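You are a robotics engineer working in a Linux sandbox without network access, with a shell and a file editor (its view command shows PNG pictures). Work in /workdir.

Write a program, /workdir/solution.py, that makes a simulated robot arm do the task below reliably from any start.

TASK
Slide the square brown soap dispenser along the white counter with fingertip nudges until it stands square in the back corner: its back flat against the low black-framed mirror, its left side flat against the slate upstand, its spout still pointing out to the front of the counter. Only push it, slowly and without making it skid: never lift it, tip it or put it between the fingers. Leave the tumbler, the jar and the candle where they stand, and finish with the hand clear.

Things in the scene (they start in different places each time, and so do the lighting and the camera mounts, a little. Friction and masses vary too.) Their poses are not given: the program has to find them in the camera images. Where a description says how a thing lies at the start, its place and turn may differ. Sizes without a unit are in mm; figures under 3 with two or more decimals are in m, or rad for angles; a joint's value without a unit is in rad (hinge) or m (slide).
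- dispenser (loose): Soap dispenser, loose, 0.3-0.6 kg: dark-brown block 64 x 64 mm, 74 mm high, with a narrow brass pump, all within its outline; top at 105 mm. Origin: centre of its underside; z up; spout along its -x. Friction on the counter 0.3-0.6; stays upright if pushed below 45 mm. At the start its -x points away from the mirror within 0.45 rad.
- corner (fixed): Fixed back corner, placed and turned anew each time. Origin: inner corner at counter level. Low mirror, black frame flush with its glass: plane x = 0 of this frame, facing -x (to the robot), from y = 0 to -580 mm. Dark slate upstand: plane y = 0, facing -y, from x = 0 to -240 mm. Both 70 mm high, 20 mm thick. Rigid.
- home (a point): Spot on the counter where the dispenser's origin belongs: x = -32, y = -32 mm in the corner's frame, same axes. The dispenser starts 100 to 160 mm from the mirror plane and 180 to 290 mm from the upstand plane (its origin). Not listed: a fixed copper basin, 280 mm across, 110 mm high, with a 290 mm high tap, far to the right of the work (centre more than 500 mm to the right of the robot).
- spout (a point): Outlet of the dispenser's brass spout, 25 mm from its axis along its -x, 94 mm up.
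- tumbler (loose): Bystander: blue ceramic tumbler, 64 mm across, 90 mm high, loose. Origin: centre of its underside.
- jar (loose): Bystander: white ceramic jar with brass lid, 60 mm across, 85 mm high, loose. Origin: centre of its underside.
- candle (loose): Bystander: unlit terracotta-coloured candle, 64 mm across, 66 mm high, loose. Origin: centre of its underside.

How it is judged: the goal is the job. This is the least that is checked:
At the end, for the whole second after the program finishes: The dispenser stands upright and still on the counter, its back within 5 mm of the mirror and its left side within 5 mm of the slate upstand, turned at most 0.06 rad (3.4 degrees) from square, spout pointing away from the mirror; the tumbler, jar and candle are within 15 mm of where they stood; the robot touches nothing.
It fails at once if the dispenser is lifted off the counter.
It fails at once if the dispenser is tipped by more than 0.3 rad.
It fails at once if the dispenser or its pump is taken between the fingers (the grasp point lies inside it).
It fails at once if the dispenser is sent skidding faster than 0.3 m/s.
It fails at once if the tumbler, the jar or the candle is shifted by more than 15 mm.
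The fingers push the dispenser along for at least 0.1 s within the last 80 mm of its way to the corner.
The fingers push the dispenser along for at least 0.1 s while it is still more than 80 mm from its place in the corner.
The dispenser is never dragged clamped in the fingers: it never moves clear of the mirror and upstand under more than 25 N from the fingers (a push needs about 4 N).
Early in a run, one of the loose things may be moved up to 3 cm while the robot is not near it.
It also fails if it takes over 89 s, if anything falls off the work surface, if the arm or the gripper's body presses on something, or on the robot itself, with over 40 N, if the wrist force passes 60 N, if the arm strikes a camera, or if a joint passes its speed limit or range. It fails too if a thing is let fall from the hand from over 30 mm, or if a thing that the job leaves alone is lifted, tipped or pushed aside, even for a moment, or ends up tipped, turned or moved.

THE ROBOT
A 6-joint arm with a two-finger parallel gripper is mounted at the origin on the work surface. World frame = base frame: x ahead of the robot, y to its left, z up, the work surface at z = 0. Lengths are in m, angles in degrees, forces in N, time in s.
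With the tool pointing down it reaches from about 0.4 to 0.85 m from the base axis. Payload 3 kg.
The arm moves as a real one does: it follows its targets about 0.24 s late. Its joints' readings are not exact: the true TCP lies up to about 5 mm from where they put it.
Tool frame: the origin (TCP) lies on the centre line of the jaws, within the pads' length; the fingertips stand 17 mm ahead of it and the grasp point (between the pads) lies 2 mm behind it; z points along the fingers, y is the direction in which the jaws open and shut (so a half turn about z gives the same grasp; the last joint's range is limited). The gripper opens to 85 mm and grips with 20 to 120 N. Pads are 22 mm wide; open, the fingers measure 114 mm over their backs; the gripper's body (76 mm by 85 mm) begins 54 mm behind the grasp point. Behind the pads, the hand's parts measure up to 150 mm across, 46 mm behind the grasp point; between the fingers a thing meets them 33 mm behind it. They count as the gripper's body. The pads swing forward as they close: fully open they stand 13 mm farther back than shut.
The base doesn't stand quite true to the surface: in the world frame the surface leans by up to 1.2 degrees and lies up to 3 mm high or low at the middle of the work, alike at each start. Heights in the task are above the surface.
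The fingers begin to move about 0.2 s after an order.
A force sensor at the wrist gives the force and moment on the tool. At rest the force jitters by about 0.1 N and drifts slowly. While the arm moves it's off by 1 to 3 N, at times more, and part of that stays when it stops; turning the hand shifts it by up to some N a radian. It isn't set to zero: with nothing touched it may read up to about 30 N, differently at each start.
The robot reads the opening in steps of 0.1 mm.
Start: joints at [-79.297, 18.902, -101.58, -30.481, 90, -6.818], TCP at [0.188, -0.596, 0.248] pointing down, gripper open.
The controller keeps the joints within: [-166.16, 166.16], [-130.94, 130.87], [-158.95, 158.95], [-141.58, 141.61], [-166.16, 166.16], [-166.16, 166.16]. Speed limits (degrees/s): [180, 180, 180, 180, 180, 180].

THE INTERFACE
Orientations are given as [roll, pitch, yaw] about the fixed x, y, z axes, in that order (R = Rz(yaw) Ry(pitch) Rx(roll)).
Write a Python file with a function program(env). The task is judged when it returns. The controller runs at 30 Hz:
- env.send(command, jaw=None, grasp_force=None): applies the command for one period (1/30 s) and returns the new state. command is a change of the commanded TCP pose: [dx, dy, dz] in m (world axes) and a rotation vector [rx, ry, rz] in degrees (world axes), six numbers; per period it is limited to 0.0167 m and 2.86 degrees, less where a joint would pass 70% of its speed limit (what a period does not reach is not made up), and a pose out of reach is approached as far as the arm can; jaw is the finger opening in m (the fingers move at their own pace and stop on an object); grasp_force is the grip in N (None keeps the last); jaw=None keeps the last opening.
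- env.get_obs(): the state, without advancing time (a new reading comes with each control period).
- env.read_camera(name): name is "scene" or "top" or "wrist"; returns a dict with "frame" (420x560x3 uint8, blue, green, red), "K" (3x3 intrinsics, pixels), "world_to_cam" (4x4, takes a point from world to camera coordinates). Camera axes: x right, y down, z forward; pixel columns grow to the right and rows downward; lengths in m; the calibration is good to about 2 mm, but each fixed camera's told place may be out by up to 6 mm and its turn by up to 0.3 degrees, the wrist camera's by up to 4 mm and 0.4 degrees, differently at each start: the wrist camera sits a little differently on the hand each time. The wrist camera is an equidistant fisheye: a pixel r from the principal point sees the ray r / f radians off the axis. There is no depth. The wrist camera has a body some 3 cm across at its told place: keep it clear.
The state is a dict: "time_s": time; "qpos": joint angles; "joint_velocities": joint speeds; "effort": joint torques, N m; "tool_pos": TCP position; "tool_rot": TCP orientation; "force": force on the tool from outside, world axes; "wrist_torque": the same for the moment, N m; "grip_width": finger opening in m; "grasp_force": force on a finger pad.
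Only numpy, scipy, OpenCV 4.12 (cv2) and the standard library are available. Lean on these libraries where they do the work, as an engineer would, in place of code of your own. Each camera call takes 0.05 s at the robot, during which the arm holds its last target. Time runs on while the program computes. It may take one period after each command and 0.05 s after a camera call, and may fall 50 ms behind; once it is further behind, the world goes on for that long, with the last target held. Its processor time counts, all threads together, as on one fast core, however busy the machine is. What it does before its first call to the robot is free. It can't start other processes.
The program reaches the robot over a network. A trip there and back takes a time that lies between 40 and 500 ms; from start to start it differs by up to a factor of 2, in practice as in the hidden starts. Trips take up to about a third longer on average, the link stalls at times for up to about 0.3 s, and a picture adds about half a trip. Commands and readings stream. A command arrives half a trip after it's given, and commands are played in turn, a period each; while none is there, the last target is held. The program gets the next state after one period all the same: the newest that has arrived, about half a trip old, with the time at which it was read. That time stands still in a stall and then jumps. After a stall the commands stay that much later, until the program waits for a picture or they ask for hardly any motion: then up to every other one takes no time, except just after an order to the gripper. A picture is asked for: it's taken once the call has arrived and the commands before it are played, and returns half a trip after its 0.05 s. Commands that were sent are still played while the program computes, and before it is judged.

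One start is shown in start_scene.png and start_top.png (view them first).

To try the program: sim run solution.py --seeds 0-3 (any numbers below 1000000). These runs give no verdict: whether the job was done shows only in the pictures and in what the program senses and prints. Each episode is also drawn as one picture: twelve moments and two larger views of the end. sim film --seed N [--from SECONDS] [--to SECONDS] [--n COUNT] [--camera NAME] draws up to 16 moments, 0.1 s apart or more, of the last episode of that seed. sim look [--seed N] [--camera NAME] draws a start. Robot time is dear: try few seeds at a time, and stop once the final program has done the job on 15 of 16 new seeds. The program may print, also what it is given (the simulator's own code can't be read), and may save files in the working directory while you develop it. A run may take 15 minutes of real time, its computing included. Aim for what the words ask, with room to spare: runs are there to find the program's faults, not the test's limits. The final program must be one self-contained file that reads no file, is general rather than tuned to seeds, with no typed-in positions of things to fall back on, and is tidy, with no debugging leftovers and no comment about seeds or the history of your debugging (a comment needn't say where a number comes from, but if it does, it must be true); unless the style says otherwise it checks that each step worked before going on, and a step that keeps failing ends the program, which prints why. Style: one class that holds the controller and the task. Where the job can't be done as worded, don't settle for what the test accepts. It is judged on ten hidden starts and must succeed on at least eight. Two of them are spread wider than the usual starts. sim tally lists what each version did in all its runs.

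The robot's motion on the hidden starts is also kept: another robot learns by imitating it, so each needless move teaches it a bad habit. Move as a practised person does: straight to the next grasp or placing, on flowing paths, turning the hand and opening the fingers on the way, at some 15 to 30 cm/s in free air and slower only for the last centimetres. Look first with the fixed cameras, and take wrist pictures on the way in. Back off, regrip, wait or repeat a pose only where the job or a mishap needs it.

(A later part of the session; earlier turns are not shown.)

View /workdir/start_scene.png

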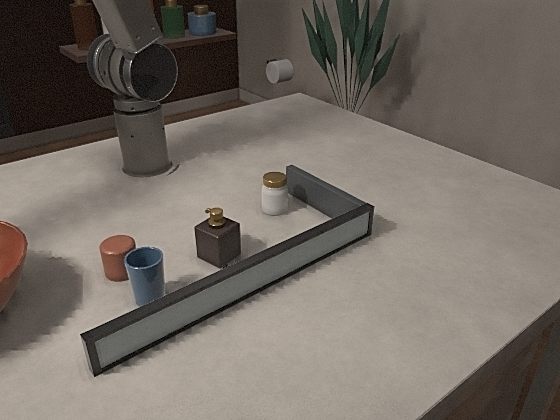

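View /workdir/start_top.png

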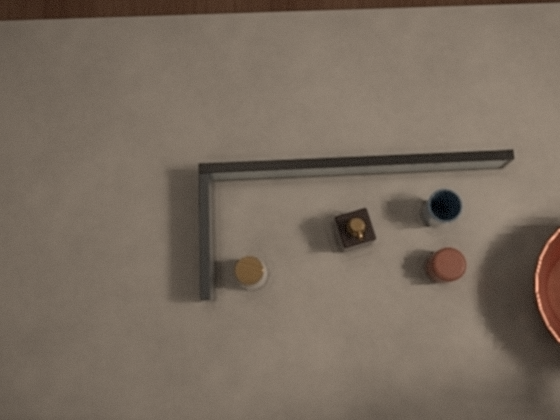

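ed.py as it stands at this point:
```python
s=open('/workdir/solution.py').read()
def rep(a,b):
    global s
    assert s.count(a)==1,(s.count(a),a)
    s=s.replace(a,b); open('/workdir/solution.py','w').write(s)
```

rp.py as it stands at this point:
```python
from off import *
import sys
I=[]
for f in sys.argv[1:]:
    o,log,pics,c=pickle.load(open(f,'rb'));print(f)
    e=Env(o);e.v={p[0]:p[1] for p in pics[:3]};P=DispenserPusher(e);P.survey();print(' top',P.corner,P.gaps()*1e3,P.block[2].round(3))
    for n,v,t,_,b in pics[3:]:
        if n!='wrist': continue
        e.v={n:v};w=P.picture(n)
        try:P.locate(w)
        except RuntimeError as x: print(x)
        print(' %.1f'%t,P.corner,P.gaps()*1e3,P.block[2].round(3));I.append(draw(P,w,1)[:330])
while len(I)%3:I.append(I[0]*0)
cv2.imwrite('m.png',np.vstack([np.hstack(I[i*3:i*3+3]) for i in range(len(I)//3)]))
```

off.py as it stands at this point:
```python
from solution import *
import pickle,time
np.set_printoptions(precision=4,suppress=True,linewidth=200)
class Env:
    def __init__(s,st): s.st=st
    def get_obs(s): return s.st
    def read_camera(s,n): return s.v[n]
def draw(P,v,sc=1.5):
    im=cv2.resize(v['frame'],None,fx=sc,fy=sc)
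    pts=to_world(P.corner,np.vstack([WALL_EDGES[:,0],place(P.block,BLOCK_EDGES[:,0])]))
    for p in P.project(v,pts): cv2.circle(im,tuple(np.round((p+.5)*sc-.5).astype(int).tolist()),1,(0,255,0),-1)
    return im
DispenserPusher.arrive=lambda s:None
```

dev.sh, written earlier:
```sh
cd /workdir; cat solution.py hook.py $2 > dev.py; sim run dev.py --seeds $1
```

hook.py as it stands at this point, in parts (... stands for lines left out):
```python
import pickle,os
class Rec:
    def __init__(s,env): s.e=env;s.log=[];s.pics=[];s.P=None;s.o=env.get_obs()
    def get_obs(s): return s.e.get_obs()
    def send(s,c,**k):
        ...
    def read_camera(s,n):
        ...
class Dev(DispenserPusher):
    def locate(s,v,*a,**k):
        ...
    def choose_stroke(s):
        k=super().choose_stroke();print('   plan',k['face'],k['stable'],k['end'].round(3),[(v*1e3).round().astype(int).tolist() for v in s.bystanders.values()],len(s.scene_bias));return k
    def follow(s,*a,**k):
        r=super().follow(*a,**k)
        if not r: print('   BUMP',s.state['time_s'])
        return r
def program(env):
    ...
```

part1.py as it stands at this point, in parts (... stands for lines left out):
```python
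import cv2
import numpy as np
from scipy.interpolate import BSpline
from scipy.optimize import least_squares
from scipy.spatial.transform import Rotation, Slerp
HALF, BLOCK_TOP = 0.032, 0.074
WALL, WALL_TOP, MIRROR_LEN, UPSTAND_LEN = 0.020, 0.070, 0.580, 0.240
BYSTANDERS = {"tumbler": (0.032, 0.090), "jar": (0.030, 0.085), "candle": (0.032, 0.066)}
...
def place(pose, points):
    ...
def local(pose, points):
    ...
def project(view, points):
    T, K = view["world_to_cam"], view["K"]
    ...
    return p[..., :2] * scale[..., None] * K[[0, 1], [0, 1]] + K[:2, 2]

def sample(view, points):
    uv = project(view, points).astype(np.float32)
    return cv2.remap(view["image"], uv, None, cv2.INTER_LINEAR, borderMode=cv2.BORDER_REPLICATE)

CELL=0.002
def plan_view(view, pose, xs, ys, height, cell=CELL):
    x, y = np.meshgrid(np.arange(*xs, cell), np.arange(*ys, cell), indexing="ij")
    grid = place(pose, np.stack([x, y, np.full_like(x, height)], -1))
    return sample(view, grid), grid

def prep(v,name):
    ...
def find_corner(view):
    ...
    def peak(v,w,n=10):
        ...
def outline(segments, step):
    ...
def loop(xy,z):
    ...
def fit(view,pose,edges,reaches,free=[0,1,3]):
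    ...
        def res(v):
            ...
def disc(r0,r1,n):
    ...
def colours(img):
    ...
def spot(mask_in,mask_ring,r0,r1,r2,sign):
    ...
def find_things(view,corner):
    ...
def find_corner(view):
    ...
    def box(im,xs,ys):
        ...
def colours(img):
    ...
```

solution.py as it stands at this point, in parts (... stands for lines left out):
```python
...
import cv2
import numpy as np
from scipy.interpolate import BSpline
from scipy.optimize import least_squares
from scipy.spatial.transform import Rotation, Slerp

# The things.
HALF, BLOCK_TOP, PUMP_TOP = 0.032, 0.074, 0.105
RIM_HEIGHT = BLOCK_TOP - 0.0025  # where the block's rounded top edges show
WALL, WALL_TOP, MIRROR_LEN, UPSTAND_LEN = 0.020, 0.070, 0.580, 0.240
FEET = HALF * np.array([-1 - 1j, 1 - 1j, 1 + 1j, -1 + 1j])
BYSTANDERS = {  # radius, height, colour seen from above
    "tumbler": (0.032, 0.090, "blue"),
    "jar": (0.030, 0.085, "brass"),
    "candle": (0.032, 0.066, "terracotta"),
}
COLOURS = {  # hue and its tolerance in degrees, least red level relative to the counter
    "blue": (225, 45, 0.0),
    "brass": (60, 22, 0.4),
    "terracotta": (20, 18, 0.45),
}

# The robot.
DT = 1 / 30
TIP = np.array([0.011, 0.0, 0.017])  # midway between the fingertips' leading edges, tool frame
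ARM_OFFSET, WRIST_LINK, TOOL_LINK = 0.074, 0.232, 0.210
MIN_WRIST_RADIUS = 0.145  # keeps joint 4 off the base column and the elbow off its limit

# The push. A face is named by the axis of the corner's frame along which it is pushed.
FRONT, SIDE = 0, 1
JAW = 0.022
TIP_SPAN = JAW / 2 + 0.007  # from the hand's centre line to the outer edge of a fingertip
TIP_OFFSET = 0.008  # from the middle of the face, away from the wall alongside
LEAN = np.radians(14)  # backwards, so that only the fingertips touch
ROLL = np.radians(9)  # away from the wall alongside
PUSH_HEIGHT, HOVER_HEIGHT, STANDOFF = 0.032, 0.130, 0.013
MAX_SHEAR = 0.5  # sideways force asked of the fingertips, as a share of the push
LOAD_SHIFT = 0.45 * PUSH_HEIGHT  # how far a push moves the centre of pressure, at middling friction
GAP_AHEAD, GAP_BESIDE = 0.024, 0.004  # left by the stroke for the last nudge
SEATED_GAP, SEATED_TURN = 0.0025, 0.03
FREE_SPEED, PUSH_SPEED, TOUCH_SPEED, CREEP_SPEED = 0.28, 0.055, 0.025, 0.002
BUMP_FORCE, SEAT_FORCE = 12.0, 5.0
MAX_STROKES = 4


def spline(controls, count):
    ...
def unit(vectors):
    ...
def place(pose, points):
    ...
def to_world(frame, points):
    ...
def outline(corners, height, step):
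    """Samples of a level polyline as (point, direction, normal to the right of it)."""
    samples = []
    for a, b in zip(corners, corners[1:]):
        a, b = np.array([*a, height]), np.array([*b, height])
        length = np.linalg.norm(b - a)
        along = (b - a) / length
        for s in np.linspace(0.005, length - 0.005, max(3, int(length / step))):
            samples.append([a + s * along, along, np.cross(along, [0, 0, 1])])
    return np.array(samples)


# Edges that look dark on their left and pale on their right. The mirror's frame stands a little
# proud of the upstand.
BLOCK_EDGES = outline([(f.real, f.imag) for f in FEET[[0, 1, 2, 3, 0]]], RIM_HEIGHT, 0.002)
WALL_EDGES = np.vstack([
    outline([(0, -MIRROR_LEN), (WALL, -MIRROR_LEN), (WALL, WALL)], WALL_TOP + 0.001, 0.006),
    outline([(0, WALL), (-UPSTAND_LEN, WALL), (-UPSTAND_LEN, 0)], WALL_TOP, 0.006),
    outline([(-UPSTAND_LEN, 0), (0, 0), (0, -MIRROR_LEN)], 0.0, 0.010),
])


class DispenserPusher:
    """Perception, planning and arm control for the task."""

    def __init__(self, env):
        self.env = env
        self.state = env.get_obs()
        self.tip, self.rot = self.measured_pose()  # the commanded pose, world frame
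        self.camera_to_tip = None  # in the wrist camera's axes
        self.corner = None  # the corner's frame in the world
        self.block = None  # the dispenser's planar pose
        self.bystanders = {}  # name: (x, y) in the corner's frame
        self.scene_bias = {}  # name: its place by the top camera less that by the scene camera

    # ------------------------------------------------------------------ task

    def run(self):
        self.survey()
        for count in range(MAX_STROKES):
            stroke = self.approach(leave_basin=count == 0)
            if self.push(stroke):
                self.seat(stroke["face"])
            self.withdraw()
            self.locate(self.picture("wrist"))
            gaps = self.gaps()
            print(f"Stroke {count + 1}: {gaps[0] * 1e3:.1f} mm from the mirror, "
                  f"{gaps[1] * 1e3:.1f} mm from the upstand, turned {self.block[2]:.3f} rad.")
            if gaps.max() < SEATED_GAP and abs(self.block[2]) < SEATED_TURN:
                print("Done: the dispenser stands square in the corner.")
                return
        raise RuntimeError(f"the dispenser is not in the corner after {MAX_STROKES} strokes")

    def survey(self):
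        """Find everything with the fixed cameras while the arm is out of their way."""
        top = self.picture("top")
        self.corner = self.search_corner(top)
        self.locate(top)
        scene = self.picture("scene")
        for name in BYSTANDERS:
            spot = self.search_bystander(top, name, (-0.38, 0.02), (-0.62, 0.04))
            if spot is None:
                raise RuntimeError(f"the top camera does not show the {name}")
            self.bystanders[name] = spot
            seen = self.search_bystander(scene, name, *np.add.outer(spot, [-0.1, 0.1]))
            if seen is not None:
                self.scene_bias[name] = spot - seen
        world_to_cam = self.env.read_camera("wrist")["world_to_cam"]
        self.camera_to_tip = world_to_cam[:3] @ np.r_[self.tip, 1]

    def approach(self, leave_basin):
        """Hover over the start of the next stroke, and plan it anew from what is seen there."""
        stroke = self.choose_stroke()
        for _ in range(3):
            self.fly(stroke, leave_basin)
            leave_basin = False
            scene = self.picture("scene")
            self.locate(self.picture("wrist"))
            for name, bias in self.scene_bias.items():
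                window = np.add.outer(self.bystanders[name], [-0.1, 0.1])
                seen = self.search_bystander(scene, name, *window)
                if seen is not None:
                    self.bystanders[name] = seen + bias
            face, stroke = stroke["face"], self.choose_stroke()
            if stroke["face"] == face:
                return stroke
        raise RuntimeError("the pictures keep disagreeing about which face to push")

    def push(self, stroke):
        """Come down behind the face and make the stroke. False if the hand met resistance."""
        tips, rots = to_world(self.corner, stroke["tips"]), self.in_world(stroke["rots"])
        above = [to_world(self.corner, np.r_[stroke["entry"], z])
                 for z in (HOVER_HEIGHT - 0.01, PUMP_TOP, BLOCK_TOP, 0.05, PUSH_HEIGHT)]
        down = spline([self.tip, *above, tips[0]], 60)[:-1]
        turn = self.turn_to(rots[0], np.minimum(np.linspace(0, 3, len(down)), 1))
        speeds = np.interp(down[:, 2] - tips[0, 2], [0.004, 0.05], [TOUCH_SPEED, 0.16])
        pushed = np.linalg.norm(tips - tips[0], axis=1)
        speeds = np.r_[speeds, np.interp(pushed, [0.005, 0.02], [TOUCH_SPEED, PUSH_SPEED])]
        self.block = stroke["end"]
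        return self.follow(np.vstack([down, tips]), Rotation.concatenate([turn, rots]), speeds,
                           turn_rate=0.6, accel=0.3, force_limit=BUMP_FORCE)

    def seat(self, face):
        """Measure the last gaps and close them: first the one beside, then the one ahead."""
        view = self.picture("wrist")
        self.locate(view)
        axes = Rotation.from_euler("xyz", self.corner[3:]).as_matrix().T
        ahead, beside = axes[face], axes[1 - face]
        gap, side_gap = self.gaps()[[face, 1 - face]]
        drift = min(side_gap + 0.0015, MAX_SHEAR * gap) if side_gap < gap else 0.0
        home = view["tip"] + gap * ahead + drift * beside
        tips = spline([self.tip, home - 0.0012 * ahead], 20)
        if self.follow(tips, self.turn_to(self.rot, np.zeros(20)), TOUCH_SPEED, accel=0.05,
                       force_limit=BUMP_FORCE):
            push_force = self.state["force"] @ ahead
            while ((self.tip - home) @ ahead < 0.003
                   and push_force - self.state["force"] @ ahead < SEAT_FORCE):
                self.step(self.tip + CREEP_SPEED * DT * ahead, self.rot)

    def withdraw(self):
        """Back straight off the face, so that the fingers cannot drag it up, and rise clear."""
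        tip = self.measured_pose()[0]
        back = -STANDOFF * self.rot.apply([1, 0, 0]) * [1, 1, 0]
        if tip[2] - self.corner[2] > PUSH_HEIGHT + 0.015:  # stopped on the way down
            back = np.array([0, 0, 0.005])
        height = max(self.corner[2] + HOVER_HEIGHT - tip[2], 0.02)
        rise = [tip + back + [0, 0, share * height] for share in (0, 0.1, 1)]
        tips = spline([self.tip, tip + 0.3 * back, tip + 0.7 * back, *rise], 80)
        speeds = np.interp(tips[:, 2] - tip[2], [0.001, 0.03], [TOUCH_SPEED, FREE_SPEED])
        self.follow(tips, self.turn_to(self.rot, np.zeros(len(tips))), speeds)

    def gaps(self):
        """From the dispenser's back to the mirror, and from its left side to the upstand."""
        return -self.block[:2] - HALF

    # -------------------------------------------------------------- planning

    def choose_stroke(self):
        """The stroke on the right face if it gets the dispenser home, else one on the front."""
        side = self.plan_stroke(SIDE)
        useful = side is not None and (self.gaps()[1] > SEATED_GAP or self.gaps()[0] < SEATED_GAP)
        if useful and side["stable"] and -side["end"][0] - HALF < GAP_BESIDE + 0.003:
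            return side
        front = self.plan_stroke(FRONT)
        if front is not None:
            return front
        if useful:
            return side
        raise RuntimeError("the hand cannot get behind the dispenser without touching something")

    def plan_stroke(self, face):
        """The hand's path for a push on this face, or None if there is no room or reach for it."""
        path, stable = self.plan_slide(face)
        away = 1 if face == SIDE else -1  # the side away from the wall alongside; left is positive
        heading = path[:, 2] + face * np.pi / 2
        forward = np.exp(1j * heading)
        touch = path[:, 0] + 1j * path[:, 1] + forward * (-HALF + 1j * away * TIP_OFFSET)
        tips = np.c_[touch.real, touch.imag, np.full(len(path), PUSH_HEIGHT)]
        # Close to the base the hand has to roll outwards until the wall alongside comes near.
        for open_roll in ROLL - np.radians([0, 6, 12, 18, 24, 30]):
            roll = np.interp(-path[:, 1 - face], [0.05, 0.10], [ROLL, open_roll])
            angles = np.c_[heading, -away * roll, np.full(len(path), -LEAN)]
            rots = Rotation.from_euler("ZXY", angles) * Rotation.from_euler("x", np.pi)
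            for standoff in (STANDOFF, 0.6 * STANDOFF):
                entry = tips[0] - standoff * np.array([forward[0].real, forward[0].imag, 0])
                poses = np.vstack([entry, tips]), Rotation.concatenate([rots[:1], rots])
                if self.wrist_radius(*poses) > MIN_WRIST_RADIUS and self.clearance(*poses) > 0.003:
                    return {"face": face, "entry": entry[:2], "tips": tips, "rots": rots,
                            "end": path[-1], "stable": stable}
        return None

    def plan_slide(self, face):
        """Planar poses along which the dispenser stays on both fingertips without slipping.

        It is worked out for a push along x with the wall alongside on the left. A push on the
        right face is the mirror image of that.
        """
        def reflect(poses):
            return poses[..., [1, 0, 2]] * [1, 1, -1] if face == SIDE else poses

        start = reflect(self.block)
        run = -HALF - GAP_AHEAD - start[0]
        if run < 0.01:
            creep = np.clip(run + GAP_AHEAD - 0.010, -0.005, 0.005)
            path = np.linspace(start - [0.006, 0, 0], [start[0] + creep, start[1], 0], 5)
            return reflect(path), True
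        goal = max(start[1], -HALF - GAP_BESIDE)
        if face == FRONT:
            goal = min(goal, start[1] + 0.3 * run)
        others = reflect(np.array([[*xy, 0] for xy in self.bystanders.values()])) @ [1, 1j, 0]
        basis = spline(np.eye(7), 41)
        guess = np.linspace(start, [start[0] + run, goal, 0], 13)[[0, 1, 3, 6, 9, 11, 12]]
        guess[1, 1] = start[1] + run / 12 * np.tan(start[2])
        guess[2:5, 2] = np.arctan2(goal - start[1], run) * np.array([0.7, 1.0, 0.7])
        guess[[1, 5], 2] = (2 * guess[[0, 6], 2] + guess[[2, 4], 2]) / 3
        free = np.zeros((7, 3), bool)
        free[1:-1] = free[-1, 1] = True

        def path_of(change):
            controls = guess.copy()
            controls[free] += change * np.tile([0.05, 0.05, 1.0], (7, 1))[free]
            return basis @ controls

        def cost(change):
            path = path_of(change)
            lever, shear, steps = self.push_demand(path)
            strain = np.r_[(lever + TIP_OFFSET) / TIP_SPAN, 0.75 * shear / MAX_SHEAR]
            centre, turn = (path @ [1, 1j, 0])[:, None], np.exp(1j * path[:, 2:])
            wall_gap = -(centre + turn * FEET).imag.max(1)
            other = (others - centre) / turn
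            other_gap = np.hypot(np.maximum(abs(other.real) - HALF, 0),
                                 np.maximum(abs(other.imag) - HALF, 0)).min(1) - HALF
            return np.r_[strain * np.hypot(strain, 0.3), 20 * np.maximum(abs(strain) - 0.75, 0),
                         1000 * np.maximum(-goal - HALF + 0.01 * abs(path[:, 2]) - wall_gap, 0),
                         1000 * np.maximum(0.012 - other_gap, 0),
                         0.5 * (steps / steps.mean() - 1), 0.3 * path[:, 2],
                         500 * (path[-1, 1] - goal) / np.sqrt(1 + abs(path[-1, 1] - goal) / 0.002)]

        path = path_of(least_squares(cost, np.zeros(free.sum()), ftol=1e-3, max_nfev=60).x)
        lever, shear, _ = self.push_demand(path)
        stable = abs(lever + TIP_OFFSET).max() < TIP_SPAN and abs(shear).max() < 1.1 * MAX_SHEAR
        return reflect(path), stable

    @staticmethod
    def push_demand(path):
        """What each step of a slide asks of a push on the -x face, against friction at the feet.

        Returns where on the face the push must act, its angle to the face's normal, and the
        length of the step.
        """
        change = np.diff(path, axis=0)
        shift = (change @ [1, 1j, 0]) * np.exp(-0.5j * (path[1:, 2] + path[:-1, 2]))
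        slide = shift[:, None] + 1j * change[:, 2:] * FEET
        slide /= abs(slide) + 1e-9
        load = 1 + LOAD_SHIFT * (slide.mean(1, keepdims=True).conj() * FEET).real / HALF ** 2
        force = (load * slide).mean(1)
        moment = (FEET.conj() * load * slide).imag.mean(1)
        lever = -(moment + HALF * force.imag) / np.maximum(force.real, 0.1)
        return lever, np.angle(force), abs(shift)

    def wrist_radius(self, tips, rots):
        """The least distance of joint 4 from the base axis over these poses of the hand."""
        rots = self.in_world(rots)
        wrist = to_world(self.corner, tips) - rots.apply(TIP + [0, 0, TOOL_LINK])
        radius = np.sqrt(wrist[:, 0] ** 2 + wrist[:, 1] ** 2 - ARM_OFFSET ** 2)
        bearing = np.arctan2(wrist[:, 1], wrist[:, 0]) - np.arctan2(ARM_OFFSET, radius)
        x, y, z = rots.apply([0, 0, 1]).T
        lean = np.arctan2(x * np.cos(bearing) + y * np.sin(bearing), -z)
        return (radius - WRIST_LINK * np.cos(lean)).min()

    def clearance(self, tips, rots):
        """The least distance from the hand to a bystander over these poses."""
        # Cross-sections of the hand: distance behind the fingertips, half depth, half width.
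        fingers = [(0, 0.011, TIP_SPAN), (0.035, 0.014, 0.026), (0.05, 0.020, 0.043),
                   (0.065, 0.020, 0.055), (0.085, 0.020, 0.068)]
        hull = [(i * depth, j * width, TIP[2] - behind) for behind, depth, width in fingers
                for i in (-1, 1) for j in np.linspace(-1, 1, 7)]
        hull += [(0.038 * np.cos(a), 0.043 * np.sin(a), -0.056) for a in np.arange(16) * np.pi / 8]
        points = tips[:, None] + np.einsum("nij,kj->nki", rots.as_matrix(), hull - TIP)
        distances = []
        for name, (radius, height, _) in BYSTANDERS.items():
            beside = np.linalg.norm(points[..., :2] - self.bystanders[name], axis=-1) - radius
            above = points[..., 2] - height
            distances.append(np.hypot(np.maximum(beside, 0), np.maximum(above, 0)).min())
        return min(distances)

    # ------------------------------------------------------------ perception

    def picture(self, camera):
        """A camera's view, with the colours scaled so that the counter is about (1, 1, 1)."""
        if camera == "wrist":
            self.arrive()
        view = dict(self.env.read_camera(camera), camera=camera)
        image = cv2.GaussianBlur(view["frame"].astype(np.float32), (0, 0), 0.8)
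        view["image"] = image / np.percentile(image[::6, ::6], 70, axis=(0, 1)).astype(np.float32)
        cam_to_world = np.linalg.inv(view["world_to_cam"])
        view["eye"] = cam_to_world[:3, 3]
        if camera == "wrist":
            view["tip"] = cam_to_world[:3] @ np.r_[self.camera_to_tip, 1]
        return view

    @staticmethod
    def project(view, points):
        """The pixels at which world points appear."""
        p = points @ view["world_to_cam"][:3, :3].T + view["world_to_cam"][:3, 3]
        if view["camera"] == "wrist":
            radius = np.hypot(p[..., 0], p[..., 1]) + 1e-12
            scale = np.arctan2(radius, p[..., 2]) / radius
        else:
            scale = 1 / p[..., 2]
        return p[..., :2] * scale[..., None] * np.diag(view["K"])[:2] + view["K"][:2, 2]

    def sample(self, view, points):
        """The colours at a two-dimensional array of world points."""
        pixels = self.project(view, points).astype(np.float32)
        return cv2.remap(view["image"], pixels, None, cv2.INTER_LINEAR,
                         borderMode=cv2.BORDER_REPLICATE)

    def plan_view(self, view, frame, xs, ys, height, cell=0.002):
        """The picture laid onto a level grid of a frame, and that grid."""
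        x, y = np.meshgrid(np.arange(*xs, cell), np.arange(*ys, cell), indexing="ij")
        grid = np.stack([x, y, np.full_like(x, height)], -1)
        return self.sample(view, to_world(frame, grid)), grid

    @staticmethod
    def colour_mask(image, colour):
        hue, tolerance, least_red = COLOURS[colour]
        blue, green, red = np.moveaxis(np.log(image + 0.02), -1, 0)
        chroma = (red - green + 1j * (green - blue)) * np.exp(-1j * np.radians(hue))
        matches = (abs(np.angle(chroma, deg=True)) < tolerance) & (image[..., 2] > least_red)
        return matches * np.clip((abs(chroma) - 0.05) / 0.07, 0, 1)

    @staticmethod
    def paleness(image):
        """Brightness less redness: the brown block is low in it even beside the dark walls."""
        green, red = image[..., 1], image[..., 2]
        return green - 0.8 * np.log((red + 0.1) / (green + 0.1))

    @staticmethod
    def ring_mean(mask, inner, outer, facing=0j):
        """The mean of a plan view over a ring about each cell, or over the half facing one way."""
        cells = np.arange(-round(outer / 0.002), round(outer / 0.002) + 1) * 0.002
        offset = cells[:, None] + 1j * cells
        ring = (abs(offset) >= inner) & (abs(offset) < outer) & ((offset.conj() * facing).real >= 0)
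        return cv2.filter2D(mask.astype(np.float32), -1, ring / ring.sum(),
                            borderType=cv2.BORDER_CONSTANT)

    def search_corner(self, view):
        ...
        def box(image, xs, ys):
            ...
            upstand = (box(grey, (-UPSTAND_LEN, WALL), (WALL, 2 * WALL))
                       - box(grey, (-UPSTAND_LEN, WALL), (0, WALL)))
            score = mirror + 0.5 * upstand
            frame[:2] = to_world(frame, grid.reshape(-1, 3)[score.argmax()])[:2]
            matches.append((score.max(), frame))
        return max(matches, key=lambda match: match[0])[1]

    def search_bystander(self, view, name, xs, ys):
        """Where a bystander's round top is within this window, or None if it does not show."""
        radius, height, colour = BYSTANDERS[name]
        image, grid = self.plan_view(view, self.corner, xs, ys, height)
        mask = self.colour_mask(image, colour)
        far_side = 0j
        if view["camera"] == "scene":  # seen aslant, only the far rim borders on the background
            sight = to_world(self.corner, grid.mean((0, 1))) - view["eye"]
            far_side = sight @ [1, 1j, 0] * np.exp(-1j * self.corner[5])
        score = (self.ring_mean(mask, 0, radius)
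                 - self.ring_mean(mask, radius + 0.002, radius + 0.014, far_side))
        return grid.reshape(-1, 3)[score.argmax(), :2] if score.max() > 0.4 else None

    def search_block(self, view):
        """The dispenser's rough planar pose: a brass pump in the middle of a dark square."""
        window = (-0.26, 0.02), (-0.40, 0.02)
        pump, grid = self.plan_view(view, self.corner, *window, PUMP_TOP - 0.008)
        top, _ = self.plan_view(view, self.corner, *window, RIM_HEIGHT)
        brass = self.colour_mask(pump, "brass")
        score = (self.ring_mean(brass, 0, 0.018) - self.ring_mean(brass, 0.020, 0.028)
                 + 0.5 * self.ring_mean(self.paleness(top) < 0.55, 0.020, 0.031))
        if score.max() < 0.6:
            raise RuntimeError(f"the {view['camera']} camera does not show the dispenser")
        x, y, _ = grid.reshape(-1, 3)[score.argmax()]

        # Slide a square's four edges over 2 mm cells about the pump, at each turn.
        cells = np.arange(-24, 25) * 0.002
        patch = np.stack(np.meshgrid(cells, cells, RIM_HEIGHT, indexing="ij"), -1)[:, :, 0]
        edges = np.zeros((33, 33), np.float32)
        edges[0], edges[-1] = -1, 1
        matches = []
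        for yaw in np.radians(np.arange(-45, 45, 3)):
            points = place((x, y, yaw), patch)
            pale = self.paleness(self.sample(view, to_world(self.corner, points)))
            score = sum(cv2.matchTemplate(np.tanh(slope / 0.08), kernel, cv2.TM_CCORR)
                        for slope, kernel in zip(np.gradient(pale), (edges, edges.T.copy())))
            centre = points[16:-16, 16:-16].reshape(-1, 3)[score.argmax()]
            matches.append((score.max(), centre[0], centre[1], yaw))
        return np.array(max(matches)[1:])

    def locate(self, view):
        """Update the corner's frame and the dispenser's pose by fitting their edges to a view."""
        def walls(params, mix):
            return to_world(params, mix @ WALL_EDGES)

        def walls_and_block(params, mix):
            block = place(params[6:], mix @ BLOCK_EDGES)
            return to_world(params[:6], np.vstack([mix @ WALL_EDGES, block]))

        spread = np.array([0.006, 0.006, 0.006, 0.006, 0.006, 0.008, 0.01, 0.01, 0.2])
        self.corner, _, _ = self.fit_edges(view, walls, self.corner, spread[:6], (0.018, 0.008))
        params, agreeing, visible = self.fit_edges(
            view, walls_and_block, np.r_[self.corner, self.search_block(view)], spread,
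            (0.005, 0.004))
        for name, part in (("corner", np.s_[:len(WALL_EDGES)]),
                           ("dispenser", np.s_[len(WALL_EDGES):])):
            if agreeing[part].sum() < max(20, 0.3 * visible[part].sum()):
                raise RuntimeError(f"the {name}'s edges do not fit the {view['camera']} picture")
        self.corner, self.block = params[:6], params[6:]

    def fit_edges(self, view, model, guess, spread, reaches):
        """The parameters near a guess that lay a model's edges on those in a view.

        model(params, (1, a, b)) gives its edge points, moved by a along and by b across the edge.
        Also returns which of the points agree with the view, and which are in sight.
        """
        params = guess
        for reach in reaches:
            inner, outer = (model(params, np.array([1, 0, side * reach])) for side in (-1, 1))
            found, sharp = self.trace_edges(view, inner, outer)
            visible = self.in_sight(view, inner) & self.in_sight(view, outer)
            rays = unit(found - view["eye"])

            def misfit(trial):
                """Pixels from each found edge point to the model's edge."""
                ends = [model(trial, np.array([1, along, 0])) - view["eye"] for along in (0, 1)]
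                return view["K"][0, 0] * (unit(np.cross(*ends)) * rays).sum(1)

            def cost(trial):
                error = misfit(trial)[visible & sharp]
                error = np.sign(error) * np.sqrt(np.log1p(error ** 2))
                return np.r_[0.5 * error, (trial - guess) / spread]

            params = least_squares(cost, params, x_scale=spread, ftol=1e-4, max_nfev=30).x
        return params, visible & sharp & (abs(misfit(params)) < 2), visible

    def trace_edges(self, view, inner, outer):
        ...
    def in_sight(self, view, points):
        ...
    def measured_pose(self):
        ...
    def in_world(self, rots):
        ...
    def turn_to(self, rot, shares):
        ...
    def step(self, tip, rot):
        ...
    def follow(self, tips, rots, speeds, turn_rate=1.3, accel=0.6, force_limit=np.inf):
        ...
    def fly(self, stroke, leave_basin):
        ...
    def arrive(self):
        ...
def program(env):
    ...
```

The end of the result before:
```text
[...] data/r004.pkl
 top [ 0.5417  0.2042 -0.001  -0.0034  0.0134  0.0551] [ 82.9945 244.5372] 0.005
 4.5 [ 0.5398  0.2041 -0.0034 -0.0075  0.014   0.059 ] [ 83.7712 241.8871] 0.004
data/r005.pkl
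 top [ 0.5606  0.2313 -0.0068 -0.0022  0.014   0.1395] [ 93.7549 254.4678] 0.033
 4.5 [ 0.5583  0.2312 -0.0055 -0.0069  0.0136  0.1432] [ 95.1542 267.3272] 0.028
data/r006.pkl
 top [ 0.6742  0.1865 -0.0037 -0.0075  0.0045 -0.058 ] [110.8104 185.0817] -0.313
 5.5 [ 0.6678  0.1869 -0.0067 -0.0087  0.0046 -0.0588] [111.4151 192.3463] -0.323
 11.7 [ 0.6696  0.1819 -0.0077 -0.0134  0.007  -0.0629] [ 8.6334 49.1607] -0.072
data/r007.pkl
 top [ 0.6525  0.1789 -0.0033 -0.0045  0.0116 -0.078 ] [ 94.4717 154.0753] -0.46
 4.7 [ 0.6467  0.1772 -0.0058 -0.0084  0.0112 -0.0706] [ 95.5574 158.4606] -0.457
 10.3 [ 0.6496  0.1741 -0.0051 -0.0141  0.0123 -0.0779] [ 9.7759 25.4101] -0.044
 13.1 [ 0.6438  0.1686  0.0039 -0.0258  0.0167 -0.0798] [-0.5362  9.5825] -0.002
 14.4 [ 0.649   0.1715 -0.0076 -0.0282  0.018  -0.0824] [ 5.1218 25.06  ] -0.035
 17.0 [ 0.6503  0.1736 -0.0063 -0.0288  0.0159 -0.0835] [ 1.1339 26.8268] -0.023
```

```bash
cd /workdir; python3 - <<'E'
import ed
from ed import rep
s=ed.s
a=s.index("        drift = min(");b=s.index("    def withdraw")
rep(s[a:b],'''        if abs((self.corner[:3] - view["tip"]) @ ahead - 2 * HALF - gap) > 0.008:
            return  # the dispenser has come off the fingertips
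        drift = min(side_gap + 0.001, MAX_SHEAR * gap) if side_gap < gap else 0.0
        home = view["tip"] + gap * ahead + drift * beside
        tips = spline([self.tip, home - CREEP_GAP * ahead], 20)
        if self.follow(tips, self.turn_to(self.rot, np.zeros(20)), TOUCH_SPEED, accel=0.04,
                       force_limit=SEAT_FORCE + 2):
            push_force = self.state["force"] @ ahead
            while ((self.tip - home) @ ahead < 2 * CREEP_GAP
                   and push_force - self.state["force"] @ ahead < SEAT_FORCE):
                self.step(self.tip + CREEP_SPEED * DT * ahead, self.rot)

''')
rep("SEATED_GAP, SEATED_TURN =","CREEP_GAP = 0.0025  # the part of the last gap that is closed by feel\nSEATED_GAP, SEATED_TURN =")
rep("12.0, 5.0","12.0, 4.0")
E
python3 - <<'E'
s=open('/workdir/hook.py').read()
s=s.replace("    def follow(","""    def withdraw(s):
        R=Rotation.from_euler('xyz',s.corner[3:]).as_matrix()
        print('   stop t %.1f: cmd-home'%s.state['time_s'],(((s.tip-s.vt)@R)[:2]-s.gaps()).round(4)*1e3,'meas-home',(((s.measured_pose()[0]-s.vt)@R)[:2]-s.gaps()).round(4)*1e3)
        super().withdraw()
    def follow(""").replace("        loc=(","        s.vt=v.get('tip')\n        loc=(")
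open('/workdir/hook.py','w').write(s)
E
sh dev.sh 0-3
```

```text
seed 0: ran (17.59 s, 0.55 s of it while the program computed)
  peaks (forces smoothed over 0.04 s; joint_speed as a share of its limit): {'wrist_N': 9.34, 'joint_speed': 0.22}
  printed:
    0.4 top [ 0.6525  0.1789 -0.0033 -0.0045  0.0116 -0.078 ] gaps [ 94.5 154.1] -0.46 tip [0. 0. 0.]
       plan 1 True [-0.036 -0.056 -0.   ] [[-200, -454], [-170, -72], [-82, -444]] 3
    5.0 wrist [ 0.6467  0.1767 -0.0059 -0.0088  0.0117 -0.0705] gaps [ 95.5 158. ] -0.457 tip [-149.4 -220.3  132.7]
       plan 1 True [-0.036 -0.056 -0.   ] [[-198, -450], [-170, -66], [-78, -440]] 3
    11.0 wrist [ 0.65    0.1743 -0.0054 -0.014   0.0134 -0.0776] gaps [ 8.9 25.2] 0.006 tip [-47.1 -86.9  31.5]
       stop t 13.8: cmd-home [ 1. -0.] meas-home [ 1.2 -1.5]
    16.2 wrist [ 0.6478  0.1705 -0.0033 -0.0231  0.0145 -0.0796] gaps [ 0.1 -1.8] 0.005 tip [-35.8 -74.5 125.3]
    Stroke 1: 0.1 mm from the mirror, -1.8 mm from the upstand, turned 0.005 rad.
    Done: the dispenser stands square in the corner.
    /workdir/data/r008.pkl
seed 1: ran (39.05 s, 0.91 s of it while the program computed)
  peaks (forces smoothed over 0.04 s; joint_speed as a share of its limit): {'wrist_N': 14.72, 'joint_speed': 0.45}
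  printed:
    0.4 top [ 0.5606  0.2313 -0.0068 -0.0022  0.014   0.1395] gaps [ 93.8 254.5] 0.033 tip [0. 0. 0.]
       plan 1 True [-0.036 -0.056 -0.   ] [[-96, -448], [-184, -450], [-192, -50]] 3
    4.9 wrist [ 0.5579  0.2312 -0.0054 -0.007   0.0134  0.1443] gaps [ 95.  267.2] 0.026 tip [-131.7 -332.3  127.6]
       plan 1 True [-0.036 -0.056 -0.   ] [[-90, -452], [-178, -452], [-188, -52]] 3
    12.6 wrist [ 0.5553  0.2308  0.0011 -0.0077  0.0112  0.1439] gaps [-0.6 15.9] 0.0 tip [-41.3 -88.6  26.2]
       stop t 12.2: cmd-home [  0.7 -15.2] meas-home [ -0.1 -17.4]
    15.1 wrist [ 0.5635  0.2171 -0.0061 -0.0116  0.0151  0.1344] gaps [ 8.4 12. ] 0.009 tip [-49.  -90.  135.2]
    Stroke 1: 8.4 mm from the mirror, 12.0 mm from the upstand, turned 0.009 rad.
       plan 0 True [-0.042 -0.044  0.   ] [[-90, -452], [-178, -452], [-188, -52]] 3
    17.7 wrist [ 0.5643  0.2211 -0.0053 -0.0121  0.0167  0.1356] gaps [ 8.5 12.3] 0.005 tip [-92.5 -56.6 129.9]
       plan 0 True [-0.042 -0.044  0.   ] [[-88, -442], [-174, -446], [-190, -44]] 3
    20.4 wrist [ 0.5642  0.2206 -0.0035 -0.0138  0.0149  0.1361] gaps [ 8.1 -0.6] 0.002 tip [-74.3 -52.6  30.1]
       stop t 24.9: cmd-home [5. 1.] meas-home [4.  0.8]
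    27.2 wrist [ 0.5644  0.2207 -0.0057 -0.0165  0.0172  0.1345] gaps [ 0.2 12.8] -0.003 tip [-76.3 -54.4 130.4]
    Stroke 2: 0.2 mm from the mirror, 12.8 mm from the upstand, turned -0.003 rad.
       plan 1 True [-0.032 -0.042 -0.   ] [[-88, -442], [-174, -446], [-190, -44]] 3
    29.7 wrist [ 0.5634  0.2168 -0.0071 -0.0208  0.021   0.1355] gaps [ 0.5 12.9] -0.001 tip [-40.  -92.6 130.9]
       plan 1 True [-0.033 -0.042 -0.   ] [[-84, -442], [-170, -444], [-190, -40]] 3
    32.6 wrist [ 0.5643  0.2179 -0.006  -0.0181  0.0168  0.1312] gaps [ 0.5 13.5] 0.007 tip [-41.  -75.6  31.8]
       stop t 35.3: cmd-home [1.  0.9] meas-home [ 1.1 -0.5]
    37.7 wrist [ 0.562   0.2147 -0.0024 -0.025   0.0157  0.1343] gaps [-1.2 -1.9] 0.007 tip [-38.6 -74.7 123.5]
    Stroke 3: -1.2 mm from the mirror, -1.9 mm from the upstand, turned 0.007 rad.
    Done: the dispenser stands square in the corner.
    /workdir/data/r011.pkl
seed 2: ran (19.9 s, 0.49 s of it while the program computed)
  peaks (forces smoothed over 0.04 s; joint_speed as a share of its limit): {'wrist_N': 12.36, 'joint_speed': 0.24}
  printed:
    0.5 top [ 0.6742  0.1865 -0.0037 -0.0075  0.0045 -0.058 ] gaps [110.8 185.1] -0.313 tip [0. 0. 0.]
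       plan 1 True [-0.036 -0.056 -0.   ] [[-80, -440], [-194, -444], [-188, -52]] 3
    5.7 wrist [ 0.6679  0.1869 -0.007  -0.0088  0.0045 -0.0585] gaps [111.5 192.2] -0.324 tip [-157.6 -258.1  133.7]
       plan 1 True [-0.036 -0.056 -0.   ] [[-76, -440], [-192, -442], [-188, -48]] 3
    12.6 wrist [ 0.6699  0.1806 -0.0077 -0.0108  0.0099 -0.0666] gaps [ 8.6 21.5] 0.003 tip [-45.8 -82.6  32.9]
       stop t 15.8: cmd-home [1.  0.8] meas-home [ 1.2 -1. ]
    18.4 wrist [ 0.667   0.1772 -0.0031 -0.0172  0.0089 -0.0669] gaps [-0.9 -2.3] -0.001 tip [-33.5 -72.9 124. ]
    Stroke 1: -0.9 mm from the mirror, -2.3 mm from the upstand, turned -0.001 rad.
    Done: the dispenser stands square in the corner.
    /workdir/data/r010.pkl
seed 3: ran (18.82 s, 0.43 s of it while the program computed)
  peaks (forces smoothed over 0.04 s; joint_speed as a share of its limit): {'wrist_N': 13.81, 'joint_speed': 0.33}
  printed:
    0.4 top [ 0.5417  0.2042 -0.001  -0.0034  0.0134  0.0551] gaps [ 83.  244.5] 0.005 tip [0. 0. 0.]
       plan 1 True [-0.036 -0.056 -0.   ] [[-186, -54], [-200, -430], [-94, -440]] 3
    5.0 wrist [ 0.5397  0.2041 -0.0033 -0.0061  0.0132  0.0593] gaps [ 84.4 242.1] 0.009 tip [-122.  -321.9  132.4]
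       plan 1 True [-0.036 -0.056 -0.   ] [[-186, -50], [-202, -430], [-96, -438]] 3
    12.3 wrist [ 0.5459  0.208  -0.0062 -0.0104  0.0124  0.0556] gaps [10.8 29.3] 0.0 tip [-50.2 -92.4  35. ]
       stop t 14.8: cmd-home [ 1.  -1.1] meas-home [ 1.  -2.7]
    17.4 wrist [ 0.5413  0.2039 -0.0006 -0.0081  0.0147  0.0491] gaps [-0.7 -1.9] 0.006 tip [-34.7 -75.5 122.8]
    Stroke 1: -0.7 mm from the mirror, -1.9 mm from the upstand, turned 0.006 rad.
    Done: the dispenser stands square in the corner.
    /workdir/data/r009.pkl
seed 0 drawn, picture: /workdir/pics/film_11_0.png
seed 1 drawn, picture: /workdir/pics/film_11_1.png
seed 2 drawn, picture: /workdir/pics/film_11_2.png
seed 3 drawn, picture: /workdir/pics/film_11_3.png
4 run
```

```bash
cd /workdir; export OMP_NUM_THREADS=1 OPENBLAS_NUM_THREADS=1; python3 rp.py data/r011.pkl data/r009.pkl >/dev/null
```

View /workdir/m.png

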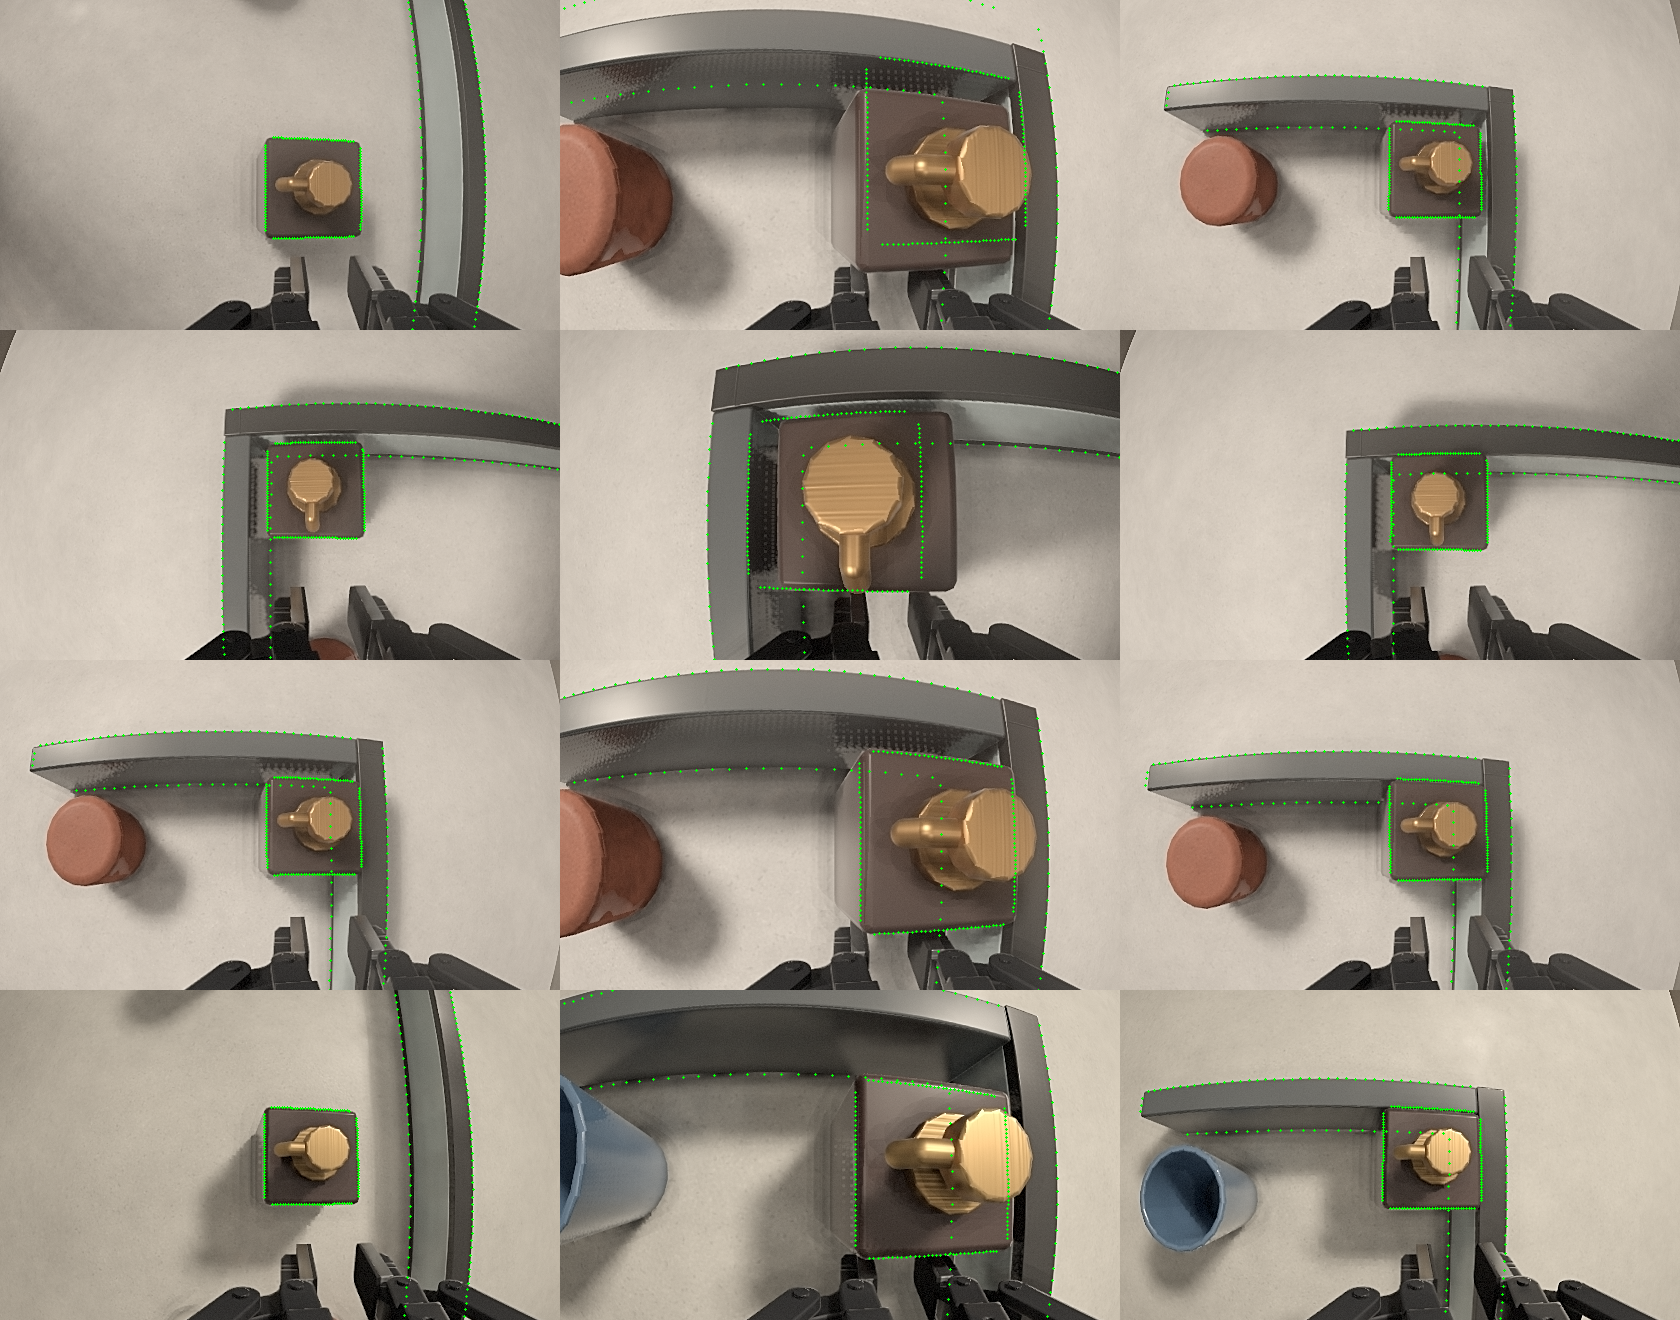

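```bash
cd /workdir; python3 - <<'E'
import ed
from ed import rep
def between(a,b): 
    s=ed.s; i=s.index(a); return s[i:s.index(b,i)]
rep(between("        self.scene_bias = {}","\n"),"        self.first_look = None  # the scene view, corner, dispenser and bystanders at the start")
rep(between('        scene = self.picture("scene")\n        for name in BYS',"        world_to_cam = self.env"),'''        self.bystanders = {name: self.search_bystander(top, name) for name in BYSTANDERS}
        self.first_look = self.picture("scene"), self.corner, self.block, dict(self.bystanders)
''')
rep(between("    def approach","    def push("),'''    def approach(self, first):
        """Hover over the start of the next stroke, and plan it anew from what is seen there."""
        stroke = self.choose_stroke()
        for _ in range(3):
            self.fly(stroke, leave_basin=first)
            scene = self.picture("scene")
            self.locate(self.picture("wrist"))
            self.recheck(scene, untouched=first)
            face, stroke, first = stroke["face"], self.choose_stroke(), False
            if stroke["face"] == face:
                return stroke
        raise RuntimeError("the pictures keep disagreeing about which face to push")

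    def recheck(self, scene, untouched):
        """Allow for anything that was moved since the survey."""
        _, _, block, bystanders = self.first_look
        for name, (_, height, colour) in BYSTANDERS.items():
            shift = self.scene_shift(scene, bystanders[name], height, colour)
            if shift is not None:
                self.bystanders[name] = bystanders[name] + shift
        if untouched:
            # The wrist camera may not see the upstand yet. The dispenser's surveyed distance from
            # it places it better than the top camera's calibration does.
            shift = self.scene_shift(scene, block[:2], PUMP_MIDDLE, "brass")
            error = self.block[1] - block[1]
            error = min(error, 0.0) if shift is None else error - shift[1]
            self.corner = np.r_[to_world(self.corner, np.array([0, error, 0])), self.corner[3:]]
            self.block = self.block - [0, error, 0]

''')
rep("self.approach(leave_basin=count == 0)","self.approach(first=count == 0)")
rep("RIM_HEIGHT = BLOCK_TOP","PUMP_MIDDLE = 0.092  # halfway between the pump's collar and its head\nRIM_HEIGHT = BLOCK_TOP")
rep("PUMP_TOP - 0.008","PUMP_MIDDLE")
rep(between("    def ring_mean","        return cv2.filter2D"),'''    def ring_mean(mask, inner, outer):
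        """The mean of a plan view over a ring about each cell."""
        cells = np.arange(-round(outer / CELL), round(outer / CELL) + 1) * CELL
        radius = np.hypot(cells[:, None], cells)
        ring = (radius >= inner) & (radius < outer)
''')
rep("height, cell=0.002","height, cell=CELL")
rep("\n# The robot.","CELL = 0.002  # grid of the plan views\n\n# The robot.")
rep(between("    def search_bystander","    def search_block"),'''    def search_bystander(self, view, name):
        """Where a bystander stands: the best match of a disc of its colour, seen from above."""
        radius, height, colour = BYSTANDERS[name]
        image, grid = self.plan_view(view, self.corner, (-0.38, 0.02), (-0.62, 0.04), height)
        mask = self.colour_mask(image, colour)
        score = (self.ring_mean(mask, 0, radius)
                 - self.ring_mean(mask, radius + 0.002, radius + 0.014))
        if score.max() < 0.4:
            raise RuntimeError(f"the {view['camera']} camera does not show the {name}")
        return grid.reshape(-1, 3)[score.argmax(), :2]

    def scene_shift(self, scene, spot, height, colour):
        """How far the thing of this colour has moved from its surveyed spot; None if unclear."""
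        first_scene, corner, _, _ = self.first_look
        masks = []
        for view, size in ((scene, 0.089), (first_scene, 0.049)):
            image, _ = self.plan_view(view, corner, *np.add.outer(spot, [-size, size]), height)
            masks.append(self.colour_mask(image, colour).astype(np.float32))
        score = cv2.matchTemplate(*masks, cv2.TM_CCORR_NORMED)
        if score.max() < 0.7:
            return None
        return np.array(np.unravel_index(score.argmax(), score.shape)) * CELL - 0.04

''')
rep("""        return cv2.filter2D(mask.astype(np.float32), -1, ring / ring.sum(),
                            borderType=cv2.BORDER_CONSTANT)""","""        return cv2.filter2D(mask.astype(np.float32), -1, ring / ring.sum(),
                            borderType=cv2.BORDER_REPLICATE)""")
rep("""over 2 mm cells about the pump, at each turn.
        cells = np.arange(-24, 25) * 0.002""","""a few cells about the pump, at each turn.
        cells = np.arange(-19, 20) * CELL""")
rep("""                error = np.sign(error) * np.sqrt(np.log1p(error ** 2))""","""                error = np.sign(error) * slack * np.sqrt(np.log1p((error / slack) ** 2))""")
rep("""            rays = unit(""","""            slack = (reach / 0.004) ** 1.5  # pixels beyond which a point loses its weight
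            rays = unit(""")
rep("visible = self.in_sight(view, inner) & self.in_sight(view, outer)","visible = self.in_sight(view, (inner + outer) / 2) & self.in_sight(view, found)")
rep("(0.018, 0.008))","(0.016, 0.008))")
E
cat > rp.py <<'E'
from off import *
import sys,solution,glob
def replay(files,show=True):
  I=[];out=[]
  for f in files:
    o,log,pics,c=pickle.load(open(f,'rb'))
    e=Env(o);e.v={p[0]:p[1] for p in pics[:3]};P=DispenserPusher(e);P.survey();first=True;sc=None
    if show:print(f,'top',P.corner,P.gaps()*1e3,P.block[2].round(3))
    for n,v,t,_,b in pics[3:]:
        e.v={n:v};w=P.picture(n)
        if n!='wrist': sc=w;continue
        try:P.locate(w)
        except RuntimeError as x: print(x)
        if sc is not None:
            P.recheck(sc,first)
            if show and first: print('   shifts',[P.scene_shift(sc,P.first_look[3][k],h,c) for k,(_,h,c) in BYSTANDERS.items()],P.scene_shift(sc,P.first_look[2][:2],PUMP_MIDDLE,'brass'))
        first=False;sc=None
        pump,grid=P.plan_view(w,P.corner,*np.add.outer(P.block[:2],[-.04,.04]),PUMP_MIDDLE);m=P.colour_mask(pump,'brass');s=P.ring_mean(m,0,.018)-P.ring_mean(m,.02,.028)
        if show:print(' %.1f'%t,P.corner,(P.gaps()*1e3).round(1),P.block[2].round(3),'pump',(grid.reshape(-1,3)[s.argmax(),:2]-P.block[:2])*1e3,s.max().round(2));I.append(draw(P,w,1)[:330])
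        out.append(np.r_[P.corner,P.gaps()])
  if show:
    while len(I)%3:I.append(I[0]*0)
    cv2.imwrite('m.png',np.vstack([np.hstack(I[i*3:i*3+3]) for i in range(len(I)//3)]))
  return out
if __name__=='__main__':replay(sys.argv[1:])
E
export OMP_NUM_THREADS=1 OPENBLAS_NUM_THREADS=1; python3 rp.py data/r00[89].pkl data/r01*.pkl
cat > sh.py <<'E'
from off import *
# fit shared shape parameters of the walls over many wrist views
V=[]
for f in ['008','009','010','011']:
    o,log,pics,c=pickle.load(open('data/r%s.pkl'%f,'rb'))
    e=Env(o);e.v={p[0]:p[1] for p in pics[:3]};P=DispenserPusher(e);P.survey();first=True;sc=None
    for n,v,t,_,b in pics[3:]:
        e.v={n:v};w=P.picture(n)
        if n!='wrist': sc=w;continue
        P.locate(w)
        if sc is not None:P.recheck(sc,first)
        first=False;sc=None;p=np.r_[P.corner,P.block]
        m=lambda mix:to_world(p[:6],np.vstack([mix@WALL_EDGES,place(p[6:],mix@BLOCK_EDGES)]))
        fo,sh=P.trace_edges(w,m(np.array([1,0,-.004])),m(np.array([1,0,.004])));V.append((p,w['eye'],unit(fo-w['eye']),sh&P.in_sight(w,fo)))
W=WALL_EDGES;top=W[:,0,2]>.01
G=[top&(W[:,2,0]>.5),top&(W[:,2,1]>.5),top&(W[:,2,0]<-.5),~top&(W[:,2,0]<-.5),~top&(W[:,2,1]<-.5)]
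def res(x):
    w=W.copy();b=BLOCK_EDGES.copy()
    for g,d in zip(G,x[:5]): w[g,0]+=d*w[g,2]
    w[G[0],0,2]+=x[5];w[G[1]|G[2],0,2]+=x[6];b[:,0]+=x[7]*b[:,2];b[:,0,2]+=x[8]
    r=[x[:9]/.002]
    for (p,eye,rays,ok),d in zip(V,x[9:].reshape(-1,9)):
        q=p+d;e=[to_world(q[:6],np.vstack([mix@w,place(q[6:],mix@b)]))-eye for mix in (np.array([1,0,0]),np.array([1,1,0]))]
        r+=[325*(unit(np.cross(*e))*rays).sum(1)[ok],d/.01,(q[3:5]-[-.012,.013])/.003,[(q[2]+.006)/.002]]
    return np.concatenate(r)
r=least_squares(res,np.zeros(9+9*len(V)),loss='cauchy',x_scale=.002,max_nfev=25);print(r.x[:9]*1e3)
for (p,*_),d in zip(V,r.x[9:].reshape(-1,9)):print((p+d)[:6],(-(p+d)[6:8]-HALF)*1e3)
E
python3 sh.py
```

```text
data/r008.pkl top [ 0.6533  0.1788 -0.005  -0.0074  0.0066 -0.0788] [ 94.4392 154.3173] -0.458
   shifts [array([0., 0.]), array([0., 0.]), array([0., 0.])] [0. 0.]
 5.0 [ 0.6465  0.1726 -0.0058 -0.0113  0.0075 -0.0724] [ 94.9 154.3] -0.455 pump [0. 0.] 0.83
 10.9 [ 0.6509  0.1744 -0.0065 -0.016   0.0153 -0.0787] [ 0.7 25.3] 0.0 pump [-6.  0.] 0.75
 16.1 [ 0.6474  0.1699 -0.0035 -0.0339  0.0165 -0.0793] [-0.  -1.8] 0.003 pump [ 0. -2.] 0.83
data/r009.pkl top [ 0.5437  0.2045 -0.003  -0.0064 -0.012   0.0543] [ 82.7422 245.5705] 0.011
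   shifts [array([0., 0.]), array([0., 0.]), array([0., 0.])] [0. 0.]
 5.0 [ 0.5389  0.2071 -0.0018 -0.0091 -0.009   0.0576] [ 81.8 245.6] 0.009 pump [2. 0.] 0.84
the dispenser's edges do not fit the wrist picture
 12.3 [ 0.5448  0.207  -0.0039 -0.0126 -0.0046  0.0485] [ 81.8 245.6] 0.009 pump [-40. -40.] 0.0
 17.3 [ 0.5416  0.2034  0.0001 -0.0117  0.0039  0.0455] [-1.2 -1.9] 0.009 pump [0. 0.] 0.84
data/r010.pkl top [ 0.6742  0.1863 -0.0038 -0.0089  0.0046 -0.0584] [110.7139 185.0055] -0.315
   shifts [array([0., 0.]), array([0., 0.]), array([0., 0.])] [0. 0.]
 5.6 [ 0.6677  0.1795 -0.0072 -0.0097  0.0044 -0.0595] [111.5 185. ] -0.322 pump [0. 0.] 0.82
 12.6 [ 0.67    0.18   -0.0079 -0.0121  0.0116 -0.0692] [ 8.6 21. ] 0.004 pump [4. 2.] 0.72
 18.4 [ 0.6668  0.1765 -0.0032 -0.0275  0.0082 -0.068 ] [-1.  -2.3] -0.0 pump [-2.  0.] 0.81
data/r011.pkl top [ 0.5632  0.2322 -0.0105 -0.0047 -0.0101  0.138 ] [ 93.5467 256.2166] 0.033
   shifts [array([0., 0.]), array([0., 0.]), array([0., 0.])] [0. 0.]
 4.8 [ 0.5592  0.2197 -0.0036 -0.0096 -0.008   0.1413] [ 92.2 256.2] 0.028 pump [0. 0.] 0.85
 12.5 [ 0.5648  0.2178 -0.0054 -0.0165  0.0016  0.1233] [ 8.  13.5] 0.019 pump [4. 2.] 0.74
 15.0 [ 0.5642  0.2161 -0.0061 -0.0259  0.0032  0.1281] [ 7.9 12.2] 0.014 pump [0. 0.] 0.8
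 17.6 [ 0.5649  0.2203 -0.0053 -0.0259  0.0076  0.1311] [ 8.2 12.5] 0.008 pump [-2.  0.] 0.84
 20.3 [ 0.564   0.2188 -0.0017 -0.0259  0.0036  0.1302] [ 6.1 10.5] 0.013 pump [-2.  0.] 0.8
 27.2 [ 0.565   0.2201 -0.0057 -0.0274  0.0078  0.1309] [-0.1 13. ] -0.0 pump [-2.  0.] 0.84
 29.6 [ 0.5639  0.216  -0.0073 -0.0362  0.0118  0.1314] [ 0.1 13.2] 0.002 pump [0. 0.] 0.81
 32.5 [ 0.5649  0.2175 -0.0063 -0.0302  0.007   0.1248] [-0.  13.9] 0.009 pump [6. 0.] 0.73
 37.6 [ 0.5624  0.2135 -0.0019 -0.0413  0.0044  0.1301] [-1.9 -1.9] 0.01 pump [ 0. -2.] 0.8
Traceback (most recent call last):
  File "/workdir/sh.py", line 10, in <module>
    P.locate(w)
    ~~~~~~~~^^^
  File "/workdir/solution.py", line 505, in locate
    raise RuntimeError(f"the {name}'s edges do not fit the {view['camera']} picture")
RuntimeError: the dispenser's edges do not fit the wrist picture
```

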